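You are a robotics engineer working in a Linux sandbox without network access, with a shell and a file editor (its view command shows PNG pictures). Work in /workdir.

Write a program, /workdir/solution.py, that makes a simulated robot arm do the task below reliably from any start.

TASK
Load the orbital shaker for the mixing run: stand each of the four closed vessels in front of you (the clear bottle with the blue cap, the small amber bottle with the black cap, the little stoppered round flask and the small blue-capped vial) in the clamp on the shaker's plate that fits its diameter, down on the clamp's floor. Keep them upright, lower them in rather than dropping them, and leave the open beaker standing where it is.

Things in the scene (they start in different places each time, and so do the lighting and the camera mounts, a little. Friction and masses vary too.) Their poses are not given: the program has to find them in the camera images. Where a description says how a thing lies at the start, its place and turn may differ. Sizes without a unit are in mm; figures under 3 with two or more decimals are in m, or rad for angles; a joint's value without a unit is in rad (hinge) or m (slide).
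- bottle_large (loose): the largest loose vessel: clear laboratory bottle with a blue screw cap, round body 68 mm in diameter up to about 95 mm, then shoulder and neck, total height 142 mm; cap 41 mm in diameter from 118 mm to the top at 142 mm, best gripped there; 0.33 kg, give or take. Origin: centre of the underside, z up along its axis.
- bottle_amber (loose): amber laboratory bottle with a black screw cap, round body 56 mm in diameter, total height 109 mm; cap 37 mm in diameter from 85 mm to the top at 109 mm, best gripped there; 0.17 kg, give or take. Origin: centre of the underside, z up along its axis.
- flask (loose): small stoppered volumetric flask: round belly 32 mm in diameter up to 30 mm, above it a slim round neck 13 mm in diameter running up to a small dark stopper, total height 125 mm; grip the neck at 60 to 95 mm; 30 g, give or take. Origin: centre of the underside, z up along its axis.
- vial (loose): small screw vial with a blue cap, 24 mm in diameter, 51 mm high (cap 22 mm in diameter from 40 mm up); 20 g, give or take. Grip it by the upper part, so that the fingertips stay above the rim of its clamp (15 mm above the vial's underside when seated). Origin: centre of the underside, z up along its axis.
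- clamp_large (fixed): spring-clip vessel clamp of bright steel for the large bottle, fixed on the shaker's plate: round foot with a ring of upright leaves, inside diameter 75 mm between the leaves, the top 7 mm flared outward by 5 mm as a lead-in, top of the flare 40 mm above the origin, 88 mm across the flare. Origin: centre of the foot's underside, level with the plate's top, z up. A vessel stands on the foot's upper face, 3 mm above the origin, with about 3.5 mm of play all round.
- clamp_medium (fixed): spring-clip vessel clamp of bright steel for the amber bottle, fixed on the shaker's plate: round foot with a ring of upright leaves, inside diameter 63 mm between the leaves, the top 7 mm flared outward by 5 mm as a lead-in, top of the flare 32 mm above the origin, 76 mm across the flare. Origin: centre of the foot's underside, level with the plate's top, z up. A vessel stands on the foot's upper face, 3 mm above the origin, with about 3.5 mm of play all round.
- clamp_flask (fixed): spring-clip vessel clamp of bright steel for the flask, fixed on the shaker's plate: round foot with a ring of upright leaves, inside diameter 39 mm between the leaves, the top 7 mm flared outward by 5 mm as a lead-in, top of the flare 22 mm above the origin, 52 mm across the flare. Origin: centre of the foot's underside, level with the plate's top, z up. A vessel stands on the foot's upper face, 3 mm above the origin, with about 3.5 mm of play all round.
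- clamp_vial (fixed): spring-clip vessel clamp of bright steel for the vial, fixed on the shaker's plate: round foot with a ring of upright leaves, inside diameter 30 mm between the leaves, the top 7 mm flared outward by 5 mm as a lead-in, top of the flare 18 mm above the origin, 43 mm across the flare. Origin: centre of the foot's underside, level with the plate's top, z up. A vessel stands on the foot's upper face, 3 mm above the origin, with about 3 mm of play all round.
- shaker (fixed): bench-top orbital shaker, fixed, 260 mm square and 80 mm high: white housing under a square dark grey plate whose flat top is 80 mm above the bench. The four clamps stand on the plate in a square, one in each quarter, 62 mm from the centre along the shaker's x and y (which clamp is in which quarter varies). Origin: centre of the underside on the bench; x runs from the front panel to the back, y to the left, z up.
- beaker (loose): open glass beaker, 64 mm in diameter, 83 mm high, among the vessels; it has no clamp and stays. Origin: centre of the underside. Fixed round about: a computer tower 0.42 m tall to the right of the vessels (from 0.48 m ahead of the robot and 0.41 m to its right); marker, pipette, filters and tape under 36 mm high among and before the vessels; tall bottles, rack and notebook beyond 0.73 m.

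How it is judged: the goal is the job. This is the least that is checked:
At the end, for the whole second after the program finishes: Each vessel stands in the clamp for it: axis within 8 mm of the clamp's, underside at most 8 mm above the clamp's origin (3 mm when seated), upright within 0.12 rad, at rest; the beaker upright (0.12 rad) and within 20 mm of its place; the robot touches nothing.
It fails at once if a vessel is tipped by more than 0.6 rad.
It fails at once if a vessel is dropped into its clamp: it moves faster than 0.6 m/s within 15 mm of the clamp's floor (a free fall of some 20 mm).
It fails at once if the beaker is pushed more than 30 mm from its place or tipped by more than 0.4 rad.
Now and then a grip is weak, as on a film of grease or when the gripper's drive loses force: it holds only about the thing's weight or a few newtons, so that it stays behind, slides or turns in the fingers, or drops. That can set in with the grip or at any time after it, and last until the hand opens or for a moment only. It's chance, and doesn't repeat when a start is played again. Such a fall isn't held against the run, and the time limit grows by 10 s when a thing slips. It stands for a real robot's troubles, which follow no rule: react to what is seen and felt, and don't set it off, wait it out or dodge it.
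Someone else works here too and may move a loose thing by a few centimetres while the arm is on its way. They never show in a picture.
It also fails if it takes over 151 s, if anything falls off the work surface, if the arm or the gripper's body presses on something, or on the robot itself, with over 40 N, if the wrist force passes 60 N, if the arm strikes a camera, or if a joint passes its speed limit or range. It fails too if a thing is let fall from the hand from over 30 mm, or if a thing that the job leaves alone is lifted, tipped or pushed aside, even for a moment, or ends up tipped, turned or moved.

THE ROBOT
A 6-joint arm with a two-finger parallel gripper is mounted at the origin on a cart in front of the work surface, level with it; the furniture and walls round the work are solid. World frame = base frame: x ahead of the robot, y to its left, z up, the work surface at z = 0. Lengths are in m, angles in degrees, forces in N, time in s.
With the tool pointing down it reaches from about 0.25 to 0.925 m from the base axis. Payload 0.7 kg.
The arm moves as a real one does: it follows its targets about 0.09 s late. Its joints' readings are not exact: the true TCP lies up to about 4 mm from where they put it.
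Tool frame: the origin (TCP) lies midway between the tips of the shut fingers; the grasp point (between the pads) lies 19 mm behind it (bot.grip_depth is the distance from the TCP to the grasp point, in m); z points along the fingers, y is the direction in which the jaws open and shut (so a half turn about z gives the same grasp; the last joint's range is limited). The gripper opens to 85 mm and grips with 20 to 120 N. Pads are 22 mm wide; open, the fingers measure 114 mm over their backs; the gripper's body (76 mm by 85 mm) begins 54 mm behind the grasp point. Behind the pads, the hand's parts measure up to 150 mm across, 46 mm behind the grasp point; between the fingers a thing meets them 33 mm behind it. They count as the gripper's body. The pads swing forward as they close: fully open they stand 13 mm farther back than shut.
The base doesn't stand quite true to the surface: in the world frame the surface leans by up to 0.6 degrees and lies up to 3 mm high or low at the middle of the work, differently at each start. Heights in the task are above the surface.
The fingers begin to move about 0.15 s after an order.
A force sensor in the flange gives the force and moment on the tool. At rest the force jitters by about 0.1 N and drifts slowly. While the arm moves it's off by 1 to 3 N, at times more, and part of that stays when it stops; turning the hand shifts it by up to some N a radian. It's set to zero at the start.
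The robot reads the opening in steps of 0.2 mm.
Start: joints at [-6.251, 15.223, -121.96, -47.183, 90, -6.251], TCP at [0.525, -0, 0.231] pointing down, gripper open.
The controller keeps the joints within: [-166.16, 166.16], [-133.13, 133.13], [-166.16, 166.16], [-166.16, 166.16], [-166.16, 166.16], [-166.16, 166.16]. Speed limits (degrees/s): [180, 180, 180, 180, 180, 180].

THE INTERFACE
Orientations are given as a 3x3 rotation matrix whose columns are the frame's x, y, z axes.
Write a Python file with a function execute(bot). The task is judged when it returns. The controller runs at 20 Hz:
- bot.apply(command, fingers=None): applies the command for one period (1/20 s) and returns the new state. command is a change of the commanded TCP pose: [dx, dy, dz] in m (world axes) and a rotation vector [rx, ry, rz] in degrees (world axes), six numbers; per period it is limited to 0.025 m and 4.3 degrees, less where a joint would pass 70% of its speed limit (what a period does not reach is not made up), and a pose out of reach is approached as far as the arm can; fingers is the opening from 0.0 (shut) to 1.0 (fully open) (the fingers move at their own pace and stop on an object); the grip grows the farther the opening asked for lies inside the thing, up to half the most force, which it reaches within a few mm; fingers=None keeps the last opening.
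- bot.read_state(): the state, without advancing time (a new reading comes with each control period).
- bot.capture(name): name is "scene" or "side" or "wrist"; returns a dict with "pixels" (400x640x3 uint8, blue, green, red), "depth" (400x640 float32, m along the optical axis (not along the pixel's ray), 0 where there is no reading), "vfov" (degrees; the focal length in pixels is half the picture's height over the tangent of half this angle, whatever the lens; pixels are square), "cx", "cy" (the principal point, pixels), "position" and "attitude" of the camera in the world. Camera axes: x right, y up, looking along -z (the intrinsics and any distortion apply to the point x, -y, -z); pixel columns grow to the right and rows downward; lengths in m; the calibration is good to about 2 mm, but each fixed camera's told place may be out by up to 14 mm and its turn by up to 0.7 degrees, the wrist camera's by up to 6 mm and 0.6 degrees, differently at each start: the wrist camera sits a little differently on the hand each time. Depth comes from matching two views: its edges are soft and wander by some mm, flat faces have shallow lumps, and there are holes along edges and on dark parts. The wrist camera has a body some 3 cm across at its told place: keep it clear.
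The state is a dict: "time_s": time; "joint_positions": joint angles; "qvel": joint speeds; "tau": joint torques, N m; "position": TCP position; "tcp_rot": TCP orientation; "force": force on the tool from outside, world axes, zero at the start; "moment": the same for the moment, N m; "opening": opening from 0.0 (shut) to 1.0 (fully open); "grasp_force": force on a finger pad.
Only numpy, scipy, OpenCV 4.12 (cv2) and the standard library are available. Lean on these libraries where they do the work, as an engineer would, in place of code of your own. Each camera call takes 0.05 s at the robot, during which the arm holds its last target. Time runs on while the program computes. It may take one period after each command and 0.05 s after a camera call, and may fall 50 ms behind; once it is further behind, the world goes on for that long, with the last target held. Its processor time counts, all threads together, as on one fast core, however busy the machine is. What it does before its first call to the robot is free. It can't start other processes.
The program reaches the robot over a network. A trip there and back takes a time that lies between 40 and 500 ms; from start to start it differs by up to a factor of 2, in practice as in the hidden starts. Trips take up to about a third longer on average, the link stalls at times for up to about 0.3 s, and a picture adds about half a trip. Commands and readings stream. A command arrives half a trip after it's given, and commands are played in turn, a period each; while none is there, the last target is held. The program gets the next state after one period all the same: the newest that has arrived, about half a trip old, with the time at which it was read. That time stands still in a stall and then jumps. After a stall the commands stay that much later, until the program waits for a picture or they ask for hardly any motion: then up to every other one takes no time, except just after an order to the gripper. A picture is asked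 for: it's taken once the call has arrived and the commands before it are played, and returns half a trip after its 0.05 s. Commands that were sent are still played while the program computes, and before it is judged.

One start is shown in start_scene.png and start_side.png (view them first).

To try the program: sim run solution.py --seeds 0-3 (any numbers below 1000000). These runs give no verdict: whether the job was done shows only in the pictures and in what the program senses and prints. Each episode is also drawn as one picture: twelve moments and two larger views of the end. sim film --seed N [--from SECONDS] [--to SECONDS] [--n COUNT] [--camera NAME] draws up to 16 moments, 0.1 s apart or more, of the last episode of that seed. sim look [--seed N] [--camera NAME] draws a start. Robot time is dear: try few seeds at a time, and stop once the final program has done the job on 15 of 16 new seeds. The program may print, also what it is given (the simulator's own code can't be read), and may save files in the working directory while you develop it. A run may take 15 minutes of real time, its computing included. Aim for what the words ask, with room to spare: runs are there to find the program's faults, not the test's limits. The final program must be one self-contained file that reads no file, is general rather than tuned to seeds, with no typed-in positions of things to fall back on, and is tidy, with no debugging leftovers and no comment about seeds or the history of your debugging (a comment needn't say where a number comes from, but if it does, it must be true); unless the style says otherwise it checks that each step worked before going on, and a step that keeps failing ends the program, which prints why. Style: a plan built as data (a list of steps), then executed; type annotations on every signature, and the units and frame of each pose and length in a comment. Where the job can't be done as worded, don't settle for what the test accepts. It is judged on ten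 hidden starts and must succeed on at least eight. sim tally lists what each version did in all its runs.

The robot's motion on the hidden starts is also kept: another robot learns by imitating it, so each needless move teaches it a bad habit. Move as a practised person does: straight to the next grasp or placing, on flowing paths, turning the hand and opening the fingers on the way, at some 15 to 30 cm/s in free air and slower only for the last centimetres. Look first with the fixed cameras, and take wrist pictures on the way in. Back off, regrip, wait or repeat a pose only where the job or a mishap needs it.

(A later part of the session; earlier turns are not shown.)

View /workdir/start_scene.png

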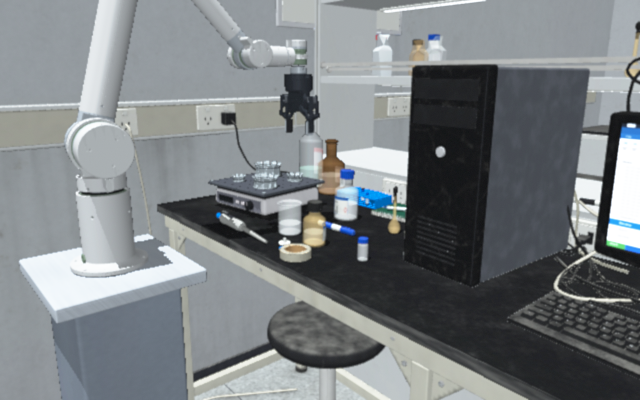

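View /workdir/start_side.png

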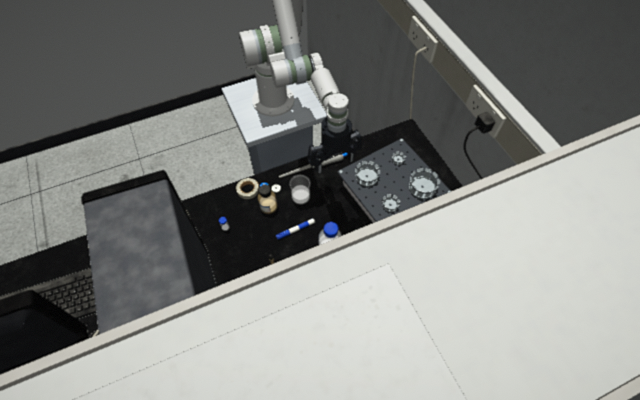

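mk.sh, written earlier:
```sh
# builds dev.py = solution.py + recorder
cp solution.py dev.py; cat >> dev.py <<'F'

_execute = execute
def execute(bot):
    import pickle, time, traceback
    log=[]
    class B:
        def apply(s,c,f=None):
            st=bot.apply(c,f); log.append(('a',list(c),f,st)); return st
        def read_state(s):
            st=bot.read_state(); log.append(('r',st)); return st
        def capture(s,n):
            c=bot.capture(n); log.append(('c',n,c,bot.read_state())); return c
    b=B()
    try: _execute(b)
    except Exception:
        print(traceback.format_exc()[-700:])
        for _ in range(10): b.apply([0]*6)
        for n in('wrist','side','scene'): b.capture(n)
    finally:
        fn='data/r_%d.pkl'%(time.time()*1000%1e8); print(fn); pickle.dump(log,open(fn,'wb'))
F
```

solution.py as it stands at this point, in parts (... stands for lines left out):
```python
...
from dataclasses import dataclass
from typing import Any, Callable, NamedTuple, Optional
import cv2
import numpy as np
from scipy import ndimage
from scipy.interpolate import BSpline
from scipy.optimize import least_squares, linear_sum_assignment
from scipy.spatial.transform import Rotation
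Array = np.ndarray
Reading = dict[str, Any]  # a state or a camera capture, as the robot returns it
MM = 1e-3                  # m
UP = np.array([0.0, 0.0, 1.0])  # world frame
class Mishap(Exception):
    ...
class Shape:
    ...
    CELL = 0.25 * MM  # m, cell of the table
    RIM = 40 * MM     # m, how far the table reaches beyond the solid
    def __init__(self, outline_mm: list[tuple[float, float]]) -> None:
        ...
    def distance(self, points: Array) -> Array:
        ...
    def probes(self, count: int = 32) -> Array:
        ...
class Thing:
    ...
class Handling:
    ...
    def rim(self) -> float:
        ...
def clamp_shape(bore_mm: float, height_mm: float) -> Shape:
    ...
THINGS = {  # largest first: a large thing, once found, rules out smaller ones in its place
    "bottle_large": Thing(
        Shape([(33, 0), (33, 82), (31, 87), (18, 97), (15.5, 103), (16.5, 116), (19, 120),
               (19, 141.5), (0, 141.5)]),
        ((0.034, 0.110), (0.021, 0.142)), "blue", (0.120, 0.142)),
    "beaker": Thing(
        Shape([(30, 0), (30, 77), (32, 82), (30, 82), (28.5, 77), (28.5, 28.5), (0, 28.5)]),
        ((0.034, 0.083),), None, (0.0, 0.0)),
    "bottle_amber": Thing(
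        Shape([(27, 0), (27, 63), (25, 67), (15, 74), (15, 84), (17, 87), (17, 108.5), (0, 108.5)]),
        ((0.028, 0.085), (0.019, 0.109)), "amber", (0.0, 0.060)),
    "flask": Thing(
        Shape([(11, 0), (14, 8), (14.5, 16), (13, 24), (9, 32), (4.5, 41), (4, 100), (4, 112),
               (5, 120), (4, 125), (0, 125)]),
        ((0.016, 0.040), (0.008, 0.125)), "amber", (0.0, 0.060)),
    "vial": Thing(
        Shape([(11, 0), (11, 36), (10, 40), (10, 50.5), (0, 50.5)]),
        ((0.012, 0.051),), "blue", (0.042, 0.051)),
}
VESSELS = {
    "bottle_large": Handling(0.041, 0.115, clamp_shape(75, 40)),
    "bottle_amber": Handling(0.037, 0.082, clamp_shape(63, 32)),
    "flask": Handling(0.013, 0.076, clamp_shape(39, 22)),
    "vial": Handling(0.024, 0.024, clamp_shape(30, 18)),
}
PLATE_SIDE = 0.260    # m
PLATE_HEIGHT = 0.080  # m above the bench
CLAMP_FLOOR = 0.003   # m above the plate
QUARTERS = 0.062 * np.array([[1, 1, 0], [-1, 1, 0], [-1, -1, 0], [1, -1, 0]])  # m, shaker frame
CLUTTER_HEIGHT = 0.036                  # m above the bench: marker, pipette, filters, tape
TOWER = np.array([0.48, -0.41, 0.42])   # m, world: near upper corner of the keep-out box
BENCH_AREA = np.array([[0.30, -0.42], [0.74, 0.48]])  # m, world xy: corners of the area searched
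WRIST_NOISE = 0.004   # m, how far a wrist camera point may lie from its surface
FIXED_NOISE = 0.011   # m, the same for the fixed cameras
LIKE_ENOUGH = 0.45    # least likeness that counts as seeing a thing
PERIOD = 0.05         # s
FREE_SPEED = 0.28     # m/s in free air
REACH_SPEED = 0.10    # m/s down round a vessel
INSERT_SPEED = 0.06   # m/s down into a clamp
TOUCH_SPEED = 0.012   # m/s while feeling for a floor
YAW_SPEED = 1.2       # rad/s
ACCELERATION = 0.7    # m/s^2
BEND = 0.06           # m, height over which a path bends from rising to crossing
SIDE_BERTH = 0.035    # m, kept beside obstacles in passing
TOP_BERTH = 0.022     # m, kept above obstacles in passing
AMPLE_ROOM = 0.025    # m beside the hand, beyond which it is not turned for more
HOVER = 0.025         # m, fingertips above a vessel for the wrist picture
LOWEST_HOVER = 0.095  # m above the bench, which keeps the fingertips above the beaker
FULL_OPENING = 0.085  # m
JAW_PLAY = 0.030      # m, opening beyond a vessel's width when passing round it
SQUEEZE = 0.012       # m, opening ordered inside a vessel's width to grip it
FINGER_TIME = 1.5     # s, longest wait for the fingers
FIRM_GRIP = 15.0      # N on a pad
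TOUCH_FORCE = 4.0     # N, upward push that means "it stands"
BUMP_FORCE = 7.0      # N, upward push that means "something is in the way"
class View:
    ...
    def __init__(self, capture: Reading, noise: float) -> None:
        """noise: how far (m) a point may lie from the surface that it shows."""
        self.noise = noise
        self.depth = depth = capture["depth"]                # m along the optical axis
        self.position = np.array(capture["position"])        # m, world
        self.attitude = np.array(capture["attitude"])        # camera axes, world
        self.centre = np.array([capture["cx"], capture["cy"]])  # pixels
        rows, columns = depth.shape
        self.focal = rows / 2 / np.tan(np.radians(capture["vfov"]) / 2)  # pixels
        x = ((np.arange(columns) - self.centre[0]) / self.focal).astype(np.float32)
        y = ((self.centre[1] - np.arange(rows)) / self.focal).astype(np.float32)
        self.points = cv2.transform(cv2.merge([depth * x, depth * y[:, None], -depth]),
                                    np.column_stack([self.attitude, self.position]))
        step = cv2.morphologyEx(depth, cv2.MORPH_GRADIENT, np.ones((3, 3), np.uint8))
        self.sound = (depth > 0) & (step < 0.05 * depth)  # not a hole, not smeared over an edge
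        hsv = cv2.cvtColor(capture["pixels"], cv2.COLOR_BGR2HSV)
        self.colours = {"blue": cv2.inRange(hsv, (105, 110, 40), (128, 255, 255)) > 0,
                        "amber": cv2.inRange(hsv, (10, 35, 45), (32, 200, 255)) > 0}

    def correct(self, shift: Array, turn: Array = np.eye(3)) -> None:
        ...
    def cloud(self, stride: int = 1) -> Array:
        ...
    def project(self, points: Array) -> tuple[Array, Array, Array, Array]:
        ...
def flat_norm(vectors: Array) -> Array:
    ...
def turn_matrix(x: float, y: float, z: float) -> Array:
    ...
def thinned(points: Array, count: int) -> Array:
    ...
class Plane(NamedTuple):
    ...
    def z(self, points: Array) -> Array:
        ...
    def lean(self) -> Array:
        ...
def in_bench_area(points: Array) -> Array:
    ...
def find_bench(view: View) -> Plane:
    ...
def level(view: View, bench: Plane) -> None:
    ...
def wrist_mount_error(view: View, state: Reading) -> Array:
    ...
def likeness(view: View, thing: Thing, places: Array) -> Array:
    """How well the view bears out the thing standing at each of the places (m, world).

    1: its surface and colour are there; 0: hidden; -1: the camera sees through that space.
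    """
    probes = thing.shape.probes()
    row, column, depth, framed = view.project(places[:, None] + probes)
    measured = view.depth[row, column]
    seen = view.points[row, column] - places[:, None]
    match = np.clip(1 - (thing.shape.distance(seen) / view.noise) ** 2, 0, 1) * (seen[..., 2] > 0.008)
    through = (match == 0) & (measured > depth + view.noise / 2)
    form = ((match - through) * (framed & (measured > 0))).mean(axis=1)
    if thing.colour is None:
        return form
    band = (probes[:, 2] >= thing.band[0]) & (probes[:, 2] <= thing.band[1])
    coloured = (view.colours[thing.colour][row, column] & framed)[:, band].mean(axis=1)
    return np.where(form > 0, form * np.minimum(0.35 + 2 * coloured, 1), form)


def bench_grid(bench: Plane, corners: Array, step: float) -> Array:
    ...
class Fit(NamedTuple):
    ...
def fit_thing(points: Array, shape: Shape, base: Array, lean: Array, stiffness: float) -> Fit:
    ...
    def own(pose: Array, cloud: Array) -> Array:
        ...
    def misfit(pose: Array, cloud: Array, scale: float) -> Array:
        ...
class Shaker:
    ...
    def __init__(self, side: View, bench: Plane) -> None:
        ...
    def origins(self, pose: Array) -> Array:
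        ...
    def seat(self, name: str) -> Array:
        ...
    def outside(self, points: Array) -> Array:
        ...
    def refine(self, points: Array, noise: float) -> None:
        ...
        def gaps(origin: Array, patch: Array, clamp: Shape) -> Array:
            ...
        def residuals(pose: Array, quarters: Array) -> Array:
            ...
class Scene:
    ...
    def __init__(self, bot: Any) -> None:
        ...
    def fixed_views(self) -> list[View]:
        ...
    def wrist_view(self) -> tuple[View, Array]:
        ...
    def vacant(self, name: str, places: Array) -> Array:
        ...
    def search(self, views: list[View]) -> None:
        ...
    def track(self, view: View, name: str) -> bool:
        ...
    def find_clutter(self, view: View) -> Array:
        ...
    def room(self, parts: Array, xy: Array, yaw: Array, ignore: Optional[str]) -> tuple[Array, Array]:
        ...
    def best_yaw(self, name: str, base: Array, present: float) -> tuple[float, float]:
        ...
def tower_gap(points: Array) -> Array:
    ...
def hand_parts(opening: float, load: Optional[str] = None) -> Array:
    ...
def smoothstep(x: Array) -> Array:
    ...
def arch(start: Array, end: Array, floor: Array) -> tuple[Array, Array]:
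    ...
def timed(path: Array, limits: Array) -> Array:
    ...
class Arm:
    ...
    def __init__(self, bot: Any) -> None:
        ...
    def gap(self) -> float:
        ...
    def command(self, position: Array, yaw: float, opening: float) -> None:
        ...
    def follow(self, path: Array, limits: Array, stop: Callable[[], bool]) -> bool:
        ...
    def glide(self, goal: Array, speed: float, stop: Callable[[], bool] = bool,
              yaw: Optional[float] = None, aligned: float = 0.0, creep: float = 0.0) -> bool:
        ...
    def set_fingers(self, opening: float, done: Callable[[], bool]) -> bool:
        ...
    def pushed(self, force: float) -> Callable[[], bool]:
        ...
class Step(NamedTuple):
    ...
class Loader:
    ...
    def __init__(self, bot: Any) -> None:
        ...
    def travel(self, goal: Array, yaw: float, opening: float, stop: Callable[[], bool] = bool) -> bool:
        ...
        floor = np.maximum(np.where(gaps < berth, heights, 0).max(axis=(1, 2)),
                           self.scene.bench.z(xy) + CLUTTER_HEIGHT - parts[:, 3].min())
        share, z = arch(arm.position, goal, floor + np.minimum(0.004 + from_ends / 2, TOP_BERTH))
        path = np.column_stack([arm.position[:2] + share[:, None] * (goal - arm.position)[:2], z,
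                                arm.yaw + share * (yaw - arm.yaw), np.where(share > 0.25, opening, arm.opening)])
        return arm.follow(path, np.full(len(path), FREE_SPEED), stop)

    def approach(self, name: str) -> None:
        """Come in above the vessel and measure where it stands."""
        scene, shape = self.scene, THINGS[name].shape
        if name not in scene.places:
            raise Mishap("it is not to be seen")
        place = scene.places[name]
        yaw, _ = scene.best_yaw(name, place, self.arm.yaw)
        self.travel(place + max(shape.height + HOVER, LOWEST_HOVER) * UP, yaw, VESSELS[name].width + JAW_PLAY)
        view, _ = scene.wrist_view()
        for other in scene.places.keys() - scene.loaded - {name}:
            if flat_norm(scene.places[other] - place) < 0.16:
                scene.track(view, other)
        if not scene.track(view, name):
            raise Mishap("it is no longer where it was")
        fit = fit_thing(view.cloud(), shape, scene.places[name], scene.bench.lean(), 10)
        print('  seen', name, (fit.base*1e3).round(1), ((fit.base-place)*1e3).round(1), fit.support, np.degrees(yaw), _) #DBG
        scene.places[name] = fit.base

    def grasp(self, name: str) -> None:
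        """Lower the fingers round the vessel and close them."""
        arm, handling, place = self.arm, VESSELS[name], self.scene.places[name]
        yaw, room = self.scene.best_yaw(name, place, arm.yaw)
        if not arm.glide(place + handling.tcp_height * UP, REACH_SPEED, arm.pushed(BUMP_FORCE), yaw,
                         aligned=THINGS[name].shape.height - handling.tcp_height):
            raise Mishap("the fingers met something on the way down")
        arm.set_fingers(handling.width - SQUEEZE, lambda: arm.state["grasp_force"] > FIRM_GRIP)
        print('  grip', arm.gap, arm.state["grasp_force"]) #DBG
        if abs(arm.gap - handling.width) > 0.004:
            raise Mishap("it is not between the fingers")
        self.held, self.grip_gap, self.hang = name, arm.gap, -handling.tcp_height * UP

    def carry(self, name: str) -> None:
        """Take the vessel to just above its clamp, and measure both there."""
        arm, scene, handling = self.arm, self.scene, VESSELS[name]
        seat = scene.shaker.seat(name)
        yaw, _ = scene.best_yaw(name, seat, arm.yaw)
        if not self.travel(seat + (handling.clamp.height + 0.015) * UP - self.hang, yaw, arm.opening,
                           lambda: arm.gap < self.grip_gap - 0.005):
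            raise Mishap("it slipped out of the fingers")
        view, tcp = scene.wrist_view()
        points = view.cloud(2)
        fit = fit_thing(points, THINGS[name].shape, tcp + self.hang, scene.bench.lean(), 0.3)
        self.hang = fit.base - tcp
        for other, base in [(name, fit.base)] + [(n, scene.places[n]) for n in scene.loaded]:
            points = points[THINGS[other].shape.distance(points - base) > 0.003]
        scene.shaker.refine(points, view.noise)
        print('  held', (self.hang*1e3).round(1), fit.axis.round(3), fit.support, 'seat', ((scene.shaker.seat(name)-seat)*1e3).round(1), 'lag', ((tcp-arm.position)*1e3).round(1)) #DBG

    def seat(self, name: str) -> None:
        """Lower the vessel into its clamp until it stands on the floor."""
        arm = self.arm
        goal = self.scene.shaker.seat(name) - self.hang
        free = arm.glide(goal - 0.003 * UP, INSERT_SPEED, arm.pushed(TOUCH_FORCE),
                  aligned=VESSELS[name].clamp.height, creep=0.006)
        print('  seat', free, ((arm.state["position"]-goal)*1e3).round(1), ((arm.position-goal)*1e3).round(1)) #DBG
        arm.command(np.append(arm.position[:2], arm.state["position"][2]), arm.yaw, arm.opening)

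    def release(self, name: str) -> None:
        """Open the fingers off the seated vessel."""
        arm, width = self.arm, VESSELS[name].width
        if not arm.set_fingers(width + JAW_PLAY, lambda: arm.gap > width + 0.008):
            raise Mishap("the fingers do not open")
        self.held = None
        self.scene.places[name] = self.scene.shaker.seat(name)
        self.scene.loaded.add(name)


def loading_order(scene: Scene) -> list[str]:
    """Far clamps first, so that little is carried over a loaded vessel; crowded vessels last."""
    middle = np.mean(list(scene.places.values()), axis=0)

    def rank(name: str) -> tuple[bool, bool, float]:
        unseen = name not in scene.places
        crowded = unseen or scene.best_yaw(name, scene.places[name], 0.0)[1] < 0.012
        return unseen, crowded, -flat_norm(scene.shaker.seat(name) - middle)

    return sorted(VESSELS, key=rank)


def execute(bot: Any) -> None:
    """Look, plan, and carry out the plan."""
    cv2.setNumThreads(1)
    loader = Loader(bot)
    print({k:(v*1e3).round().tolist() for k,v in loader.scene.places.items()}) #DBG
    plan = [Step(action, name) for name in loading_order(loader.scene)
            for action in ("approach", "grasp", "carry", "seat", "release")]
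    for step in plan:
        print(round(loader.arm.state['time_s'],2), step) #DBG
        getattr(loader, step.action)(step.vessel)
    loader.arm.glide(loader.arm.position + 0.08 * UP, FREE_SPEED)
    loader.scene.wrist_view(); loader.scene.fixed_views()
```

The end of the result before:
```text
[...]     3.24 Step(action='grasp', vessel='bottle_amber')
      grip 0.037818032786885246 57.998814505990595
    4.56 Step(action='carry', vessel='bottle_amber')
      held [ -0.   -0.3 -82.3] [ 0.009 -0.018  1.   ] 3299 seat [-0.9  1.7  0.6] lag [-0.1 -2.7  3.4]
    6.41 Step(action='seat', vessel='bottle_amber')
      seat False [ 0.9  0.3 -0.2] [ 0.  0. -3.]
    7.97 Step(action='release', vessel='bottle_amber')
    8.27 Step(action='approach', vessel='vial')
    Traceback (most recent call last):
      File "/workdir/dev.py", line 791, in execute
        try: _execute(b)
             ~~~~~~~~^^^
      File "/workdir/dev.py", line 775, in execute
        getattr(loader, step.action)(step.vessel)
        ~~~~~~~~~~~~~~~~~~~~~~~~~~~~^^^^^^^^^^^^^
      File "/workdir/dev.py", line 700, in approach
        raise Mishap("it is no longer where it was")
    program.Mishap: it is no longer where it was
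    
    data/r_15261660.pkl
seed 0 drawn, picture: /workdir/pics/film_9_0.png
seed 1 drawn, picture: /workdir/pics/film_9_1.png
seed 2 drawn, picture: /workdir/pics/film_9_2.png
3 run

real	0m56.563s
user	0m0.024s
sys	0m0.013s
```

```bash
cd /workdir; cat > w.py <<'E'
import sys,pickle,cv2,numpy as np
ims=[]
for f in sys.argv[1:]:
    for e in pickle.load(open(f'data/r_{f}.pkl','rb')):
        if e[0]=='c' and e[1]=='wrist':
            i=cv2.resize(e[2]['pixels'],(400,250),interpolation=cv2.INTER_AREA);cv2.putText(i,'%.1f'%e[3]['time_s'],(5,20),0,.6,(0,255,0));ims.append(i)
while len(ims)%4: ims.append(ims[0]*0)
cv2.imwrite('pics/w.png',np.vstack([np.hstack(ims[i:i+4]) for i in range(0,len(ims),4)]))
E
cat > tr.py <<'E'
import sys,pickle,numpy as np
np.set_printoptions(precision=1,suppress=True,linewidth=170,floatmode='fixed')
L=pickle.load(open(f'data/r_{sys.argv[1]}.pkl','rb'));a,b=map(float,sys.argv[2:4]);k=int(sys.argv[4]) if len(sys.argv)>4 else 1;p=None
for i,e in enumerate(L):
    s=e[-1]
    if p is None:p=s['position'].copy()
    if e[0]=='a':p=p+e[1][:3]
    if a<=s['time_s']<=b and (i%k==0 or e[0]=='c' or(e[0]=='a' and e[2] is not None)): print('%.2f'%s['time_s'],e[0],p*1e3,(s['position']-p)*1e3,'F',s['force'],'o %.1f g %.1f'%(s['opening']*85,s['grasp_force']),round(e[2]*85,1) if e[0]=='a' and e[2] is not None else '')
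E
python3 w.py 15259870 15286287; python3 tr.py 15286287 3.9 5.2;python3 tr.py 15286287 6.9 9.5; python3 tr.py 15286287 30.9 32
```

View /workdir/pics/w.png

View /workdir/pics/film_9_1.png

```text
3.93 a [ 619.3 -275.6  119.9] [ 0.5 -2.7 14.3] F [-0.8  0.7 -1.5] o 70.9 g 0.0 
3.98 a [ 619.3 -275.6  115.6] [ 0.2 -2.5 13.1] F [-0.7  1.0 -0.1] o 70.9 g 0.0 
4.03 a [ 619.3 -275.6  113.1] [-0.0 -2.4 10.6] F [-0.1  1.8 -0.5] o 70.9 g 0.0 
4.08 a [ 619.3 -275.6  112.3] [-0.2 -2.2  6.6] F [ 0.3  0.6 -0.4] o 70.9 g 0.0 
4.13 a [ 619.3 -275.6  112.3] [-0.4 -1.7  2.6] F [ 0.5  0.2 -0.1] o 70.9 g 0.0 29.0
4.18 a [ 619.3 -275.6  112.3] [-0.5 -1.2  0.2] F [ 0.2  0.0 -0.2] o 70.9 g 0.0 
4.23 a [ 619.3 -275.6  112.3] [-0.4 -0.8 -0.5] F [ 0.3 -0.4 -0.5] o 70.9 g 0.0 
4.28 a [ 619.3 -275.6  112.3] [-0.1 -0.6 -0.4] F [-0.1  0.5  0.1] o 70.9 g 0.0 
4.33 a [ 619.3 -275.6  112.3] [ 0.1 -0.4 -0.3] F [-0.2  0.4  0.2] o 65.3 g 0.0 
4.38 a [ 619.3 -275.6  112.3] [ 0.2 -0.3 -0.3] F [-0.3  0.7 -0.1] o 58.0 g 0.0 
4.43 a [ 619.3 -275.6  112.3] [ 0.2 -0.2 -0.3] F [-0.4  0.3 -0.1] o 50.7 g 0.0 
4.48 a [ 619.3 -275.6  112.3] [ 0.6 -0.4  0.1] F [-3.4 -1.7 11.4] o 43.2 g 30.4 
4.53 a [ 619.3 -275.6  113.4] [ 1.0 -0.6 -0.7] F [-2.7  0.3 10.1] o 41.6 g 58.3 
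4.58 a [ 619.3 -275.6  115.7] [ 1.0 -0.6 -2.9] F [-2.4  0.4 10.6] o 41.6 g 58.3 
4.63 a [ 619.3 -275.6  119.9] [ 1.0 -0.6 -7.2] F [-2.2  0.4  9.7] o 41.6 g 58.3 
4.68 a [ 619.3 -275.6  125.8] [  0.6  -0.5 -13.0] F [-0.4 -0.9  1.1] o 41.3 g 58.2 
4.73 a [ 619.3 -275.6  133.4] [ -0.8   0.4 -20.4] F [ 1.1  0.4 -4.1] o 41.3 g 58.2 
4.78 a [ 619.3 -275.6  142.5] [ -2.4   1.3 -27.3] F [ 0.6 -0.1 -5.5] o 41.3 g 58.2 
4.83 a [ 619.2 -274.1  150.7] [ -3.6   0.4 -30.5] F [-0.2  0.8 -4.9] o 41.3 g 58.2 
4.88 a [ 618.9 -269.7  158.8] [ -3.3  -3.9 -30.6] F [ 0.1 -0.2 -4.5] o 41.3 g 58.3 
4.93 a [ 618.5 -262.5  166.8] [ -2.3 -11.0 -29.2] F [-0.3 -0.7 -3.7] o 41.3 g 58.3 
4.98 a [ 617.9 -252.7  174.6] [ -1.3 -19.1 -27.7] F [-0.9 -2.9 -1.7] o 41.3 g 58.3 
5.03 a [ 617.1 -241.0  181.7] [ -0.4 -26.6 -26.0] F [-1.1 -1.8 -3.1] o 41.3 g 58.3 
5.08 a [ 616.4 -228.8  187.9] [  1.4 -32.5 -22.8] F [-0.9  0.0 -3.1] o 41.3 g 58.3 
5.13 a [ 615.6 -216.1  193.4] [  2.8 -36.0 -19.3] F [ 1.8 -1.1 -2.4] o 41.3 g 58.3 
5.18 a [ 614.8 -203.3  198.3] [  3.2 -37.4 -16.8] F [ 0.5 -0.6 -1.5] o 41.3 g 58.3 
6.93 a [585.0 270.4 271.7] [  0.5 -40.0   1.8] F [-2.1  0.3 -3.0] o 41.3 g 58.3 
6.98 a [584.2 283.0 270.3] [  0.5 -38.9   3.4] F [-0.4 -0.7 -3.3] o 41.3 g 58.3 
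7.03 a [583.5 293.8 268.2] [  0.3 -36.0   5.3] F [ 0.4  0.2 -3.5] o 41.3 g 58.3 
7.08 a [582.9 302.7 265.4] [  0.1 -31.5   7.4] F [ 0.0  0.9 -2.2] o 41.3 g 58.3 
7.13 a [582.5 309.4 261.8] [ -0.2 -25.9   9.6] F [-0.8  2.9 -1.4] o 41.3 g 58.3 
7.18 a [582.3 313.5 257.6] [ -0.8 -19.5  11.4] F [-1.2  1.8 -4.0] o 41.3 g 58.4 
7.23 a [582.1 315.3 253.9] [ -1.7 -12.8  11.7] F [-0.1  0.3 -4.2] o 41.3 g 58.3 
7.28 a [582.1 315.7 251.8] [-2.0 -6.7  9.7] F [-0.2 -0.3 -3.6] o 41.3 g 58.3 
7.33 a [582.1 315.8 250.5] [-1.8 -2.8  6.9] F [-0.7  0.9 -3.2] o 41.3 g 58.3 
7.47 c [582.1 315.8 250.5] [0.4 0.1 1.3] F [-0.0  0.3 -3.1] o 41.3 g 58.3 
7.52 a [582.1 315.8 249.6] [0.7 0.2 2.0] F [-0.7  0.6 -2.8] o 41.3 g 58.3 
7.57 a [582.2 315.6 247.2] [0.7 0.6 4.5] F [-0.9  0.5 -3.1] o 41.3 g 58.3 
7.62 a [582.5 315.0 244.4] [0.8 1.3 7.6] F [-1.0  0.5 -3.5] o 41.3 g 58.3 
7.67 a [582.8 314.2 241.6] [ 1.0  2.3 10.0] F [ 0.4 -0.6 -2.2] o 41.3 g 58.4 
7.72 a [583.1 313.4 238.8] [ 0.7  3.1 10.6] F [ 0.5  0.4 -1.4] o 41.3 g 58.4 
7.77 a [583.4 312.7 236.0] [-0.1  3.6 10.0] F [ 0.3 -0.3 -1.5] o 41.3 g 58.3 
7.82 a [583.6 312.3 233.2] [-0.8  3.8  9.2] F [-1.0  0.4 -1.4] o 41.3 g 58.3 
7.87 a [583.6 312.2 230.3] [-1.1  3.5  8.7] F [-0.2  0.5 -3.4] o 41.3 g 58.3 
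7.92 a [583.6 312.2 227.3] [-1.0  2.9  8.4] F [-1.0 -0.4 -2.5] o 41.3 g 58.3 
7.97 a [583.6 312.2 224.4] [-0.7  2.3  8.3] F [ 1.5  0.3 -2.5] o 41.3 g 58.3 
8.02 a [583.6 312.2 221.5] [-0.5  1.8  8.3] F [ 0.1  1.1 -2.1] o 41.3 g 58.3 
8.07 a [583.6 312.2 218.6] [-0.3  1.4  8.2] F [-1.0  2.0 -2.7] o 41.3 g 58.3 
8.12 a [583.6 312.2 215.7] [-0.1  1.1  8.2] F [ 0.1  0.7 -2.4] o 41.3 g 58.3 
8.17 a [583.6 312.2 212.8] [-0.0  0.8  8.2] F [ 0.8  0.1 -3.0] o 41.3 g 58.3 
8.22 a [583.6 312.2 209.9] [0.1 0.6 8.2] F [ 0.3  1.4 -4.5] o 41.3 g 58.3 
8.27 a [583.6 312.2 207.0] [0.2 0.4 8.2] F [-0.8  0.2 -3.1] o 41.3 g 58.3 
8.32 a [583.6 312.2 204.1] [0.2 0.2 8.1] F [-0.2 -0.1 -3.0] o 41.3 g 58.3 
8.37 a [583.6 312.2 201.2] [0.3 0.1 8.1] F [-0.7  0.2 -1.8] o 41.3 g 58.3 
8.42 a [583.6 312.2 198.6] [0.3 0.1 7.8] F [ 0.3  0.7 -2.3] o 41.3 g 58.3 
8.47 a [583.6 312.2 197.5] [ 0.3 -0.0  6.0] F [ 0.1  0.4 -2.9] o 41.3 g 58.3 
8.52 a [583.6 312.2 196.9] [ 0.3 -0.0  3.7] F [-0.5  0.6 -3.1] o 41.3 g 58.3 
8.57 a [583.6 312.2 196.3] [ 0.1 -0.1  2.1] F [-0.0  0.3 -3.7] o 41.3 g 58.3 
8.62 a [583.6 312.2 195.8] [ 0.0 -0.2  1.4] F [-0.1  1.0 -3.8] o 41.3 g 58.3 
8.67 a [583.6 312.2 195.2] [ 0.2 -0.1  1.5] F [-0.4  0.6 -3.0] o 41.3 g 58.3 
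8.72 a [583.6 312.2 194.6] [ 0.3 -0.0  1.9] F [-0.2  0.4 -3.0] o 41.3 g 58.3 
8.77 a [583.6 312.2 194.0] [0.4 0.0 2.2] F [ 0.5  0.5 -2.8] o 41.3 g 58.3 
8.82 a [583.6 312.2 193.4] [0.4 0.0 2.3] F [-0.1  0.1 -2.5] o 41.3 g 58.3 
8.87 a [583.6 312.2 192.9] [0.7 0.1 2.6] F [-0.4 -0.6  0.5] o 41.3 g 59.0 
8.92 a [583.6 312.2 192.3] [1.0 0.2 3.2] F [-1.7 -0.2  1.9] o 41.3 g 59.4 
8.97 a [583.6 312.2 195.5] [ 1.3  0.4 -0.0] F [-1.6 -0.5  3.9] o 41.3 g 59.9 
9.02 a [583.6 312.2 195.5] [ 1.5  0.5 -0.1] F [-1.1 -0.3  5.1] o 41.3 g 60.2 71.0
9.07 a [583.6 312.2 195.5] [ 1.5  0.5 -0.1] F [-1.5 -0.2  5.0] o 41.3 g 60.2 
9.12 a [583.6 312.2 195.5] [ 1.4  0.4 -0.1] F [-0.6 -0.3  7.8] o 41.3 g 60.8 
9.17 a [583.6 312.2 195.5] [ 1.4  0.4 -0.1] F [-0.6 -0.4  8.0] o 41.3 g 60.8 
9.22 a [583.6 312.2 195.5] [ 0.8  0.2 -0.7] F [0.4 0.6 1.4] o 47.2 g 0.0 
9.27 a [583.6 312.2 195.5] [ 0.4  0.1 -1.0] F [0.2 0.9 0.2] o 54.5 g 0.0 
9.32 a [583.6 312.2 196.6] [ 0.3 -0.0 -2.3] F [-0.1  1.3  0.1] o 61.8 g 0.0 
9.37 a [583.6 312.2 198.9] [ 0.2 -0.1 -4.7] F [0.3 0.6 0.6] o 68.8 g 0.0 
9.42 a [583.6 312.2 203.2] [-0.2 -0.2 -9.4] F [ 0.2  1.0 -0.0] o 70.9 g 0.0 
9.47 a [583.6 312.2 209.3] [ -1.2  -0.6 -15.5] F [ 0.9  0.7 -0.6] o 70.9 g 0.0 
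30.91 a [491.9 164.6 114.9] [2.3 0.2 9.1] F [2.9 5.2 0.1] o 20.9 g 60.0 
30.96 a [491.9 164.6 112.0] [1.7 0.2 8.7] F [ 2.8  5.0 -0.4] o 20.9 g 59.9 
31.01 a [491.9 164.6 109.2] [1.4 0.1 8.4] F [ 2.0  4.8 -0.6] o 20.9 g 59.9 
31.06 a [491.9 164.6 107.7] [1.1 0.1 6.9] F [ 1.9  5.7 -0.3] o 20.9 g 59.9 
31.11 a [491.9 164.6 107.1] [0.9 0.1 4.6] F [ 2.4  5.7 -0.4] o 20.9 g 59.9 
31.16 a [491.9 164.6 106.5] [0.6 0.0 2.6] F [ 1.6  5.2 -0.9] o 20.9 g 59.9 
31.21 a [491.9 164.6 105.9] [ 0.3 -0.0  1.6] F [ 2.0  5.9 -0.3] o 20.9 g 59.9 
31.26 a [491.9 164.6 105.3] [ 0.3 -0.0  1.5] F [2.0 5.0 0.5] o 20.9 g 60.0 
31.31 a [491.9 164.6 104.8] [0.4 0.0 1.8] F [1.9 4.6 0.2] o 20.9 g 60.0 
31.36 a [491.9 164.6 104.2] [0.5 0.0 2.1] F [2.0 4.6 0.6] o 20.9 g 60.0 
31.41 a [491.9 164.6 103.6] [0.6 0.0 2.2] F [2.3 4.6 0.8] o 20.9 g 60.0 
31.46 a [491.9 164.6 103.0] [0.9 0.1 2.6] F [1.4 5.1 5.7] o 20.9 g 60.6 
31.51 a [491.9 164.6 105.6] [ 1.3  0.2 -0.0] F [0.5 4.7 8.4] o 20.9 g 61.0 
31.56 a [491.9 164.6 105.6] [ 1.7  0.3 -0.0] F [ 0.8  4.8 10.5] o 20.9 g 61.2 54.0
31.61 a [491.9 164.6 105.6] [ 1.7  0.3 -0.0] F [0.3 4.5 9.5] o 20.9 g 61.1 
31.66 a [491.9 164.6 105.6] [ 1.7  0.3 -0.1] F [ 1.2  4.6 10.4] o 20.9 g 61.2 
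31.71 a [491.9 164.6 105.6] [ 1.7  0.3 -0.1] F [ 1.5  4.9 10.7] o 20.9 g 61.2 
31.76 a [491.9 164.6 105.6] [ 0.9  0.1 -0.7] F [2.2 5.6 0.3] o 26.8 g 0.0 
31.81 a [491.9 164.6 105.6] [ 0.5  0.0 -1.1] F [1.3 5.3 0.0] o 34.1 g 0.0 
31.86 a [491.9 164.6 106.5] [ 0.3 -0.0 -2.0] F [1.1 5.2 0.7] o 41.6 g 0.0 
31.91 a [491.9 164.6 108.9] [ 0.2 -0.1 -4.6] F [2.0 5.9 0.3] o 48.9 g 0.0 
31.96 a [491.9 164.6 113.0] [-0.2 -0.1 -8.7] F [ 2.2  6.0 -0.0] o 53.8 g 0.0
```

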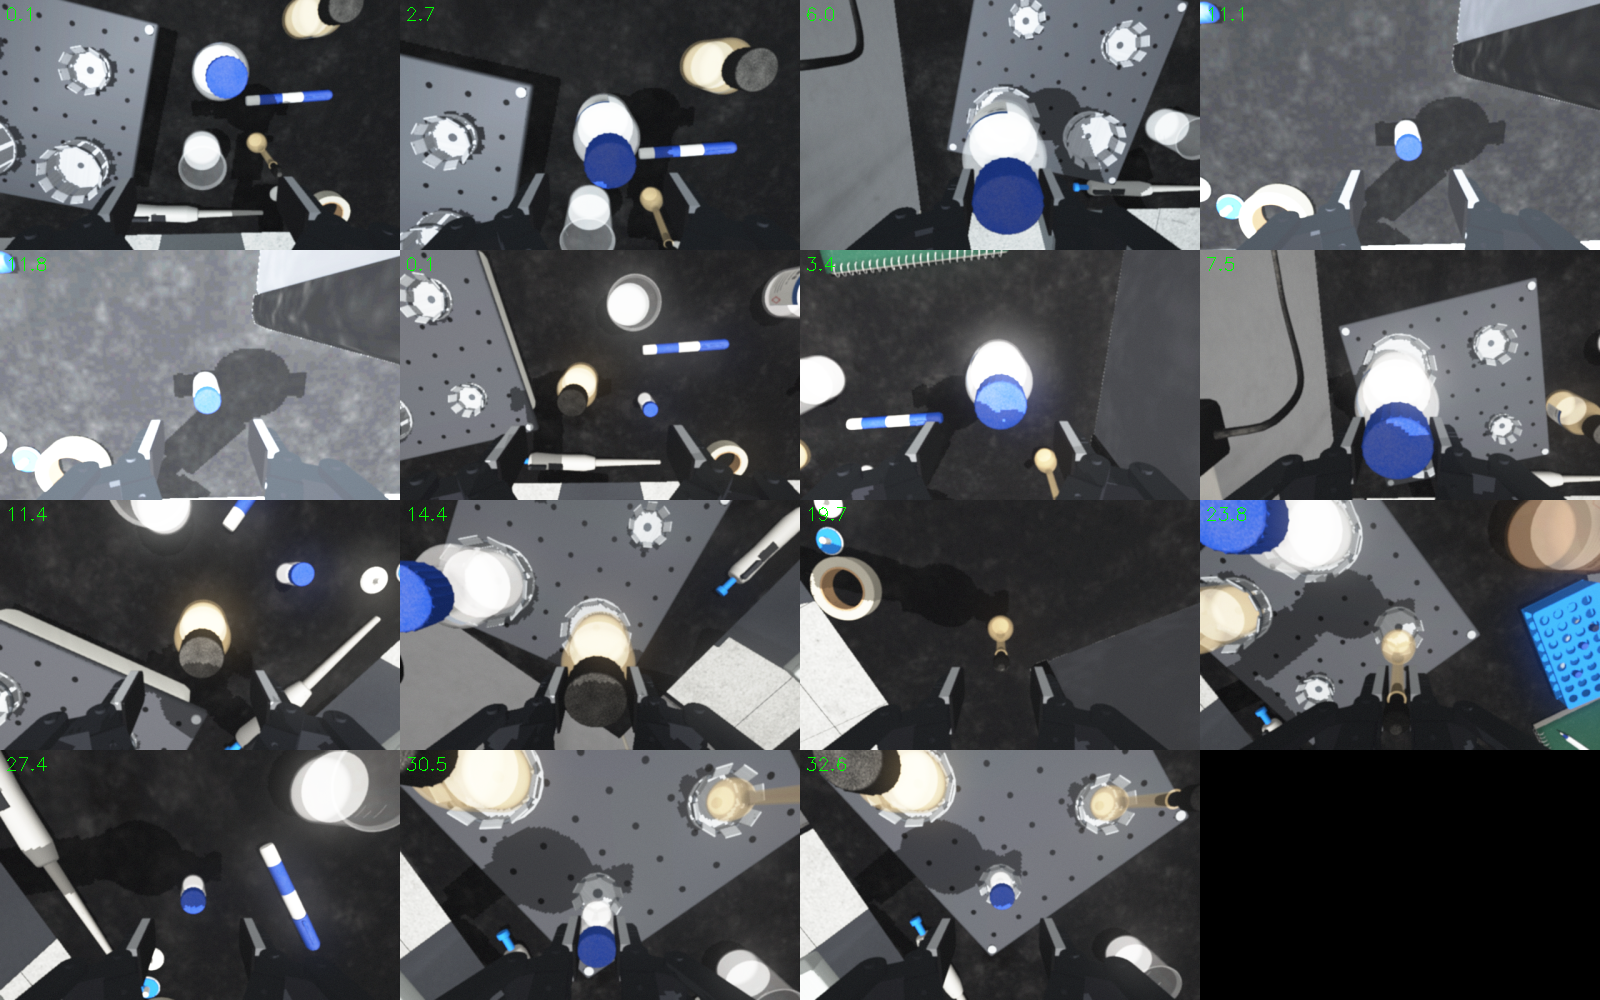

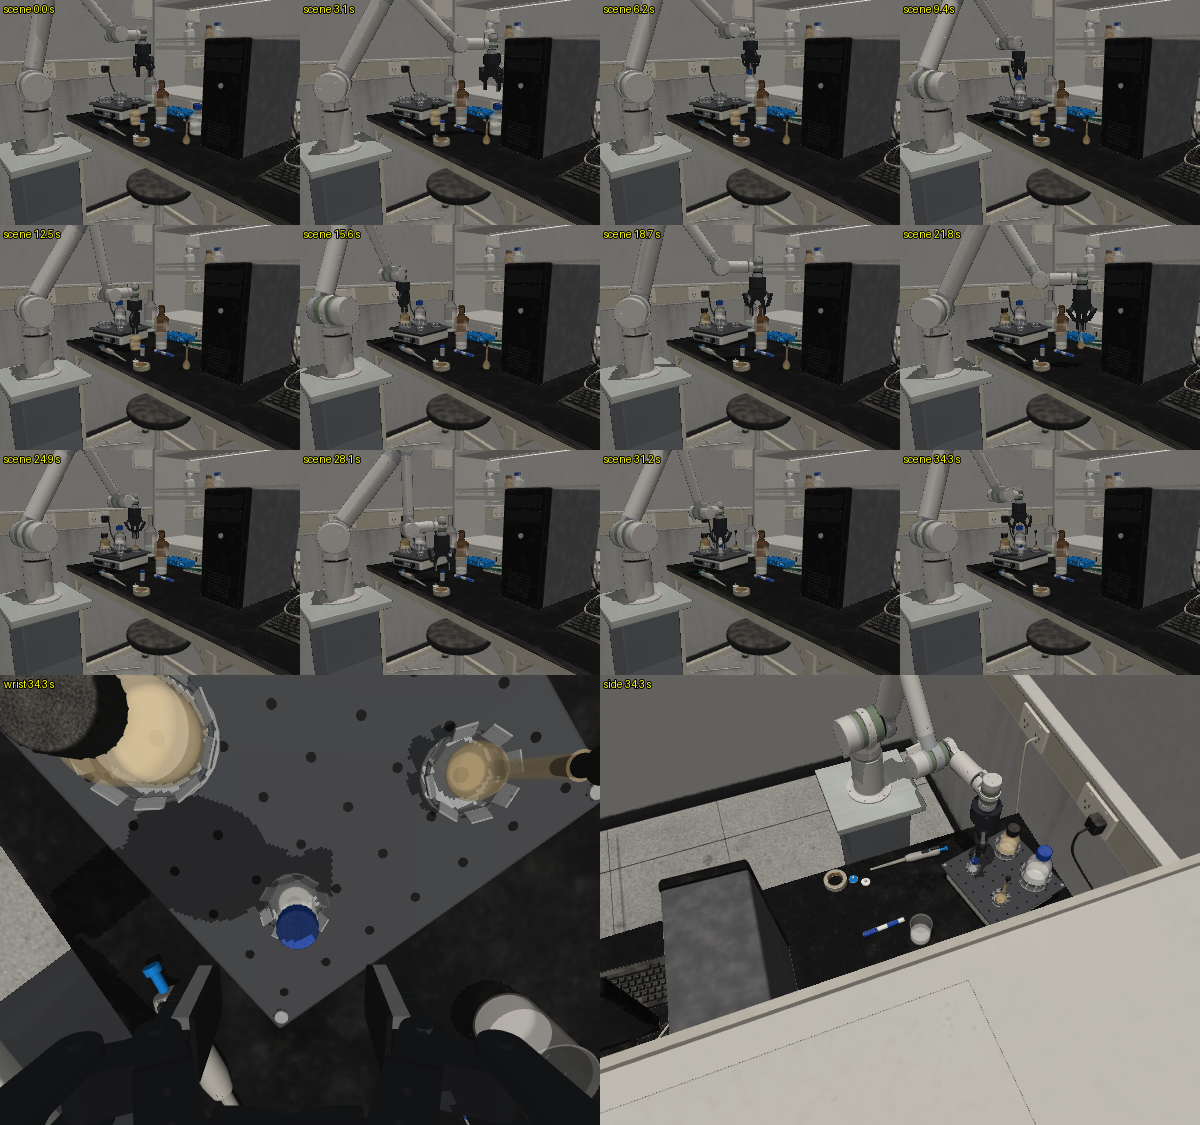

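```bash
cd /workdir; cat > ed1.py <<'E'
a=open('solution.py').read()
def rep(x,y):
    global a
    assert a.count(x)==1,(a.count(x),x); a=a.replace(x,y)
rep('(105, 110, 40), (128','(90, 70, 40), (128')
rep('''    return np.where(form > 0, form * np.minimum(0.35 + 2 * coloured, 1), form)''',
'''    # Close up the form is telling enough, and over the black bench the colours wash out.
    colourless = 0.8 if view.noise <= WRIST_NOISE else 0.35
    return np.where(form > 0, form * np.minimum(colourless + 2 * coloured, 1), form)''')
i=a.index('    def approach(self')
a=a[:i]+'''    def approach(self, name: str) -> None:
        """Come in above the vessel and measure where it stands."""
        scene, shape = self.scene, THINGS[name].shape
        if name not in scene.places:
            raise Mishap("it is not to be seen")
        place = scene.places[name]
        yaw, _ = scene.best_yaw(name, place, self.arm.yaw)
        self.travel(place + max(shape.height + HOVER, LOWEST_HOVER) * UP, yaw, VESSELS[name].width + JAW_PLAY)
        view, _ = scene.wrist_view()
        for other in scene.places.keys() - scene.loaded - {name}:
            if flat_norm(scene.places[other] - place) < 0.16:
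                scene.track(view, other)
        if not scene.track(view, name):
            raise Mishap("it is no longer where it was")
        fit = fit_thing(view.cloud(), shape, scene.places[name], scene.bench.lean(), 10)
        print(round(self.arm.state['time_s'],1), name, (fit.base*1e3).round(), ((fit.base-place)*1e3).round(), fit.support, round(np.degrees(yaw)), end=' ') #DBG
        scene.places[name] = fit.base

    def grasp(self, name: str) -> None:
        """Lower the fingers round the vessel and close them."""
        arm, handling, place = self.arm, VESSELS[name], self.scene.places[name]
        yaw, room = self.scene.best_yaw(name, place, arm.yaw)
        print('room', round(room*1e3), end=' ') #DBG
        if not arm.glide(place + handling.tcp_height * UP, REACH_SPEED, arm.pushed(BUMP_FORCE), yaw,
                         aligned=THINGS[name].shape.height - handling.tcp_height):
            raise Mishap("the fingers met something on the way down")
        if not arm.set_fingers(handling.width - SQUEEZE, lambda: arm.state["grasp_force"] > FIRM_GRIP):
            raise Mishap("the grip is weak")
        if abs(arm.gap - handling.width) > 0.005:
            raise Mishap("it is not between the fingers")
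        self.held, self.grip_gap, self.hang = name, arm.gap, -handling.tcp_height * UP

    def carry(self, name: str) -> None:
        """Take the vessel to just above its clamp, and measure both there."""
        arm, scene, handling = self.arm, self.scene, VESSELS[name]
        seat = scene.shaker.seat(name)
        yaw, _ = scene.best_yaw(name, seat, arm.yaw)
        if not self.travel(seat + (handling.clamp.height + 0.015) * UP - self.hang, yaw, arm.opening,
                           lambda: arm.gap < handling.width - 0.007):
            raise Mishap("it slipped out of the fingers")
        view, tcp = scene.wrist_view()
        points = view.cloud(2)
        fit = fit_thing(points, THINGS[name].shape, tcp + self.hang, scene.bench.lean(), 0.3)
        self.hang = fit.base - tcp
        for other, base in [(name, fit.base)] + [(n, scene.places[n]) for n in scene.loaded]:
            points = points[THINGS[other].shape.distance(points - base) > 0.003]
        scene.shaker.refine(points, view.noise)
        print('held', (self.hang*1e3).round(1), fit.axis[:2].round(2), fit.support, 'seat', ((scene.shaker.seat(name)-seat)*1e3).round(1), end=' ') #DBG

    def seat(self, name: str) -> None:
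        """Lower the vessel into its clamp until it stands on the floor."""
        arm = self.arm
        goal = self.scene.shaker.seat(name) - self.hang
        free = arm.glide(goal - 0.003 * UP, INSERT_SPEED, arm.pushed(TOUCH_FORCE),
                  aligned=VESSELS[name].clamp.height, creep=0.006)
        print('touch', not free, ((arm.state["position"]-goal)*1e3).round(1)) #DBG
        arm.command(np.append(arm.position[:2], arm.state["position"][2]), arm.yaw, arm.opening)

    def release(self, name: str) -> None:
        """Open the fingers off the seated vessel."""
        arm, width = self.arm, VESSELS[name].width
        if not arm.set_fingers(width + JAW_PLAY, lambda: arm.gap > width + 0.008):
            raise Mishap("the fingers do not open")
        self.held = None
        self.scene.places[name] = self.scene.shaker.seat(name)
        self.scene.loaded.add(name)


'''+a[a.index('def loading_order'):]
rep("        print(round(loader.arm.state['time_s'],2), step) #DBG\n","")
rep("{k:(v*1e3).round().tolist() for","{k[-5:]:(v[:2]*1e3).round().astype(int).tolist() for")
open('solution.py','w').write(a)
E
python3 ed1.py; sed -i 's/traceback.format_exc()\[-700:\]/traceback.format_exc()[-200:],bot.read_state()["time_s"]/' mk.sh; sh mk.sh; sim run dev.py --seeds 2-9 | grep -v drawn
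cat > t2.py <<'E'
from solution import *
import pickle
for f,t in(('15259870',11.1),('15286287',19.7),('15286287',3.4)):
    for e in pickle.load(open(f'data/r_{f}.pkl','rb')):
        if e[0]=='c' and abs(e[3]['time_s']-t)<.15:
            P=View(e[2],.004).cloud();P=P[(P[:,1]<-.385)&(P[:,2]>.02)&(P[:,0]>.465)&(P[:,2]<.14)];print(np.percentile(P[:,0],[.5,2]),np.percentile(P[:,1],[98,99.5]))
E
python3 t2.py
```

```text
seed 2: ran (15.61 s, 1.27 s of it while the program computed)
  peaks (forces smoothed over 0.04 s; joint_speed as a share of its limit): {'wrist_N': 10.57, 'joint_speed': 0.35}
  printed:
    {'large': [636, -116], 'eaker': [572, -16], 'amber': [492, 20], 'flask': [428, -44], 'vial': [460, -348]}
    3.2 bottle_amber [491.  18.  -1.] [-1. -2. -0.] 6658 -65 room 18 held [ -0.   -0.3 -82.4] [ 0.01 -0.02] 3284 seat [-0.9  1.7  0.6] touch True [ 1.   0.3 -0.2]
    11.3 vial [ 459. -346.   -3.] [-1.  2. -2.] 1707 -20 room 16 step.vessel)
        ~~~~~~~~~~~~~~~~~~~~~~~~~~~~^^^^^^^^^^^^^
      File "/workdir/dev.py", line 728, in carry
        raise Mishap("it slipped out of the fingers")
    program.Mishap: it slipped out of the fingers
     13.2833
    data/r_15656130.pkl
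seed 3: ran (33.66 s, 1.63 s of it while the program computed)
  peaks (forces smoothed over 0.04 s; joint_speed as a share of its limit): {'wrist_N': 11.55, 'joint_speed': 0.33}; upsets: ['bottle_large was moved 25 mm at 2.4 s']
  printed:
    {'large': [656, -108], 'eaker': [436, -324], 'amber': [636, -8], 'flask': [440, -32], 'vial': [420, -208]}
    3.0 bottle_amber [638.  -9.  -2.] [ 2. -1.  0.] 7228 -25 room 27 held [  0.7  -1.5 -82.1] [-0. -0.] 3603 seat [ 2.5 -0.1 -1.5] touch True [0.8 0.1 0.1]
    11.6 bottle_large [651. -77.  -2.] [-1. -1.  1.] 9824 -70 room 162 held [   2.2   -0.4 -115.2] [-0.02  0.  ] 4880 seat [-0.7  0.4  0.1] touch True [ 0.4  0.  -0.6]
    19.6 vial [ 420. -209.   -4.] [ 0. -1.  1.] 1700 -20 room 23 held [  0.2   0.3 -23.5] [-0.   -0.01] 1271 seat [-0.2 -1.6  1.2] touch True [0.8 0.9 0.2]
    26.4 flask [443. -33.  -4.] [ 3. -1.  0.] 1597 -15 room 64 held [  0.6   0.3 -75.7] [-0.01 -0.01] 1097 seat [-1.5  1.1 -0.7] touch True [1.2 0.1 0.1]
    data/r_15667166.pkl
seed 4: ran (33.16 s, 1.39 s of it while the program computed)
  peaks (forces smoothed over 0.04 s; joint_speed as a share of its limit): {'wrist_N': 12.13, 'joint_speed': 0.35}
  printed:
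    {'large': [424, -36], 'eaker': [524, 20], 'amber': [632, -316], 'flask': [604, -96], 'vial': [428, -172]}
    2.6 flask [604. -99.   1.] [ 0. -3.  1.] 1704 0 room 78 held [  0.3   0.1 -75.1] [ 0.01 -0.  ] 931 seat [ 2.8 -0.9 -0.7] touch True [0.7 1.1 0.5]
    11.2 bottle_amber [ 629. -316.    1.] [-3. -0.  2.] 7248 -25 room 26 held [  0.3  -0.1 -92.2] [0. 0.] 2955 seat [-0.2 -0.8  0.4] touch True [0.8 0.1 0.6]
    19.2 vial [ 426. -170.    3.] [-2.  2.  1.] 1573 -25 room 25 held [  0.2  -0.2 -23.8] [ 0.01 -0.  ] 1121 seat [-1.6  1.1  0.4] touch True [0.9 0.1 0.6]
    25.8 bottle_large [424. -36.   2.] [-0. -0.  0.] 7861 -25 room 150 held [  -1.5    0.6 -115.5] [ 0.03 -0.01] 3925 seat [ 0.3  0.4 -0.1] touch True [1.1 0.1 0.2]
    data/r_15671447.pkl
seed 5: ran (7.36 s, 1.33 s of it while the program computed)
  peaks (forces smoothed over 0.04 s; joint_speed as a share of its limit): {'wrist_N': 3.9, 'joint_speed': 0.28}
  printed:
    {'large': [632, -268], 'eaker': [464, -108], 'amber': [688, 4], 'flask': [452, -192], 'vial': [516, -4]}
    2.8 vial [519.  -7.  -0.] [ 3. -3. -1.] 1624 10 room 25 step.vessel)
        ~~~~~~~~~~~~~~~~~~~~~~~~~~~~^^^^^^^^^^^^^
      File "/workdir/dev.py", line 728, in carry
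        raise Mishap("it slipped out of the fingers")
    program.Mishap: it slipped out of the fingers
     4.9833
    data/r_15650002.pkl
seed 6: ran (33.93 s, 1.35 s of it while the program computed)
  peaks (forces smoothed over 0.04 s; joint_speed as a share of its limit): {'wrist_N': 13.49, 'joint_speed': 0.38}
  printed:
    {'large': [668, -44], 'eaker': [476, -112], 'amber': [428, -36], 'flask': [644, -200], 'vial': [492, -212]}
    3.0 flask [ 643. -202.    0.] [-1. -2.  2.] 1902 0 room 67 held [  0.    0.6 -75.7] [ 0.01 -0.01] 1167 seat [ 2.7  0.6 -1.2] touch True [ 0.5  0.3 -0.1]
    11.7 vial [ 491. -214.    2.] [-1.  2.  1.] 1758 60 room 24 held [  0.1   1.2 -23.5] [ 0.01 -0.  ] 1304 seat [ 1.  -1.3  0.9] touch True [ 0.6  0.7 -0. ]
    19.6 bottle_amber [426. -36.   2.] [-2.  0. -0.] 7398 85 room 27 held [ -2.1   1.4 -82.9] [ 0.02 -0.01] 3719 seat [-1.6 -0.6 -0.8] touch True [0.3 0.8 0.3]
    26.3 bottle_large [669. -43.  -0.] [1. 1. 1.] 10133 85 room 129 held [  -0.7    1.8 -115.4] [ 0.01 -0.02] 4996 seat [ 0.2 -1.   0.4] touch True [1.  0.1 0.4]
    data/r_15706758.pkl
seed 7: ran (36.15 s, 1.52 s of it while the program computed)
  peaks (forces smoothed over 0.04 s; joint_speed as a share of its limit): {'wrist_N': 11.98, 'joint_speed': 0.26}
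  printed:
    {'large': [616, -268], 'eaker': [444, -88], 'amber': [472, -180], 'flask': [380, -328], 'vial': [648, -40]}
    3.2 bottle_amber [ 472. -178.   -1.] [ 0.  2. -1.] 7221 -25 room 27 held [  0.9  -0.2 -82.2] [-0. -0.] 3140 seat [ 2.9  0.7 -0.2] touch True [ 0.9  0.5 -0.2]
    11.9 bottle_large [ 617. -261.   -1.] [ 1.  7. -0.] 9521 -30 room 83 held [   0.7    1.6 -115.3] [ 0.   -0.01] 4586 seat [ 0.3 -1.   1.1] touch True [ 0.4  0.  -0.3]
    21.2 flask [ 386. -324.   -2.] [ 6.  4. -2.] 1581 -30 room 35 held [  0.6  -0.2 -75.5] [ 0.01 -0.01] 1031 seat [-1.7  0.5 -0.9] touch True [ 0.9  0.1 -0.4]
    29.1 vial [648. -40.   1.] [0. 0. 1.] 1709 -30 room 73 held [  0.6  -0.2 -23.8] [ 0.   -0.01] 1231 seat [ 1.2 -1.6  1.1] touch True [ 0.9  0.6 -0.2]
    data/r_15714956.pkl
seed 8: ran (32.18 s, 1.25 s of it while the program computed)
  peaks (forces smoothed over 0.04 s; joint_speed as a share of its limit): {'wrist_N': 12.32, 'joint_speed': 0.29}; upsets: ['bottle_large was moved 16 mm at 16.2 s']
  printed:
    {'large': [464, 8], 'eaker': [620, -84], 'amber': [408, -404], 'flask': [484, -264]}
    5.7 bottle_amber [ 416. -401.   -1.] [ 8.  3. -3.] 6662 30 room 19 held [  0.9   0.2 -82.1] [-0. -0.] 3671 seat [0.7 0.5 1.5] touch True [ 0.8  0.2 -0.4]
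    16.2 bottle_large [473.  18.  -1.] [ 9. 10. -1.] 8776 25 room 180 held [   1.5   -1.3 -115.1] [-0.    0.01] 4735 seat [-0.2 -0.1 -0.3] touch False [ 0.8  0.2 -0.6]
    24.2 flask [ 486. -264.   -0.] [ 2. -0. -1.] 1729 25 room 77 held [  0.3  -0.2 -75.8] [0.01 0.01] 1158 seat [-0.1 -0.1 -0.7] touch True [ 0.8  0.1 -0.1]
    , step.action)(step.vessel)
        ~~~~~~~~~~~~~~~~~~~~~~~~~~~~^^^^^^^^^^^^^
      File "/workdir/dev.py", line 693, in approach
        raise Mishap("it is not to be seen")
    program.Mishap: it is not to be seen
     29.8583
    data/r_15723939.pkl
seed 9: ran (35.56 s, 1.39 s of it while the program computed)
  peaks (forces smoothed over 0.04 s; joint_speed as a share of its limit): {'wrist_N': 13.79, 'joint_speed': 0.24}; upsets: ['bottle_large was moved 22 mm at 11.2 s']
  printed:
    {'large': [432, -276], 'eaker': [488, -20], 'amber': [616, -304], 'flask': [484, -144], 'vial': [660, -76]}
    3.0 vial [663. -76.  -3.] [ 3. -0. -1.] 1766 0 room 95 held [  0.1  -0.2 -23.6] [-0.  0.] 1284 seat [ 2.6 -0.1  0.2] touch True [0.8 0.3 0. ]
    10.6 flask [ 484. -144.   -1.] [ 0. -0.  0.] 1781 0 room 47 held [ -0.3  -0.4 -75.4] [0. 0.] 1087 seat [-1.7  0.3  0.4] touch True [0.6 0.1 0.2]
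    19.1 bottle_amber [ 612. -302.   -2.] [-4.  2. -1.] 7403 0 room 35 held [ -0.8  -1.5 -82.1] [0.   0.01] 3661 seat [ 0.1 -0.9 -0.8] touch False [ 0.8  0.  -0.2]
    27.1 bottle_large [ 413. -287.   -0.] [-19. -11.  -0.] 10198 0 room 76 held [   1.    -1.  -115.1] [-0.01  0.01] 4843 seat [-0.1  0.1  0.3] touch True [ 1.1  0.1 -0.1]
    data/r_15740271.pkl
8 run
[0.49345202 0.49432114] [-0.40512927 -0.40486455]
[0.51643589 0.52178764] [-0.40674999 -0.40588979]
[0.51815264 0.53062114] [-0.40437228 -0.40290474]
```

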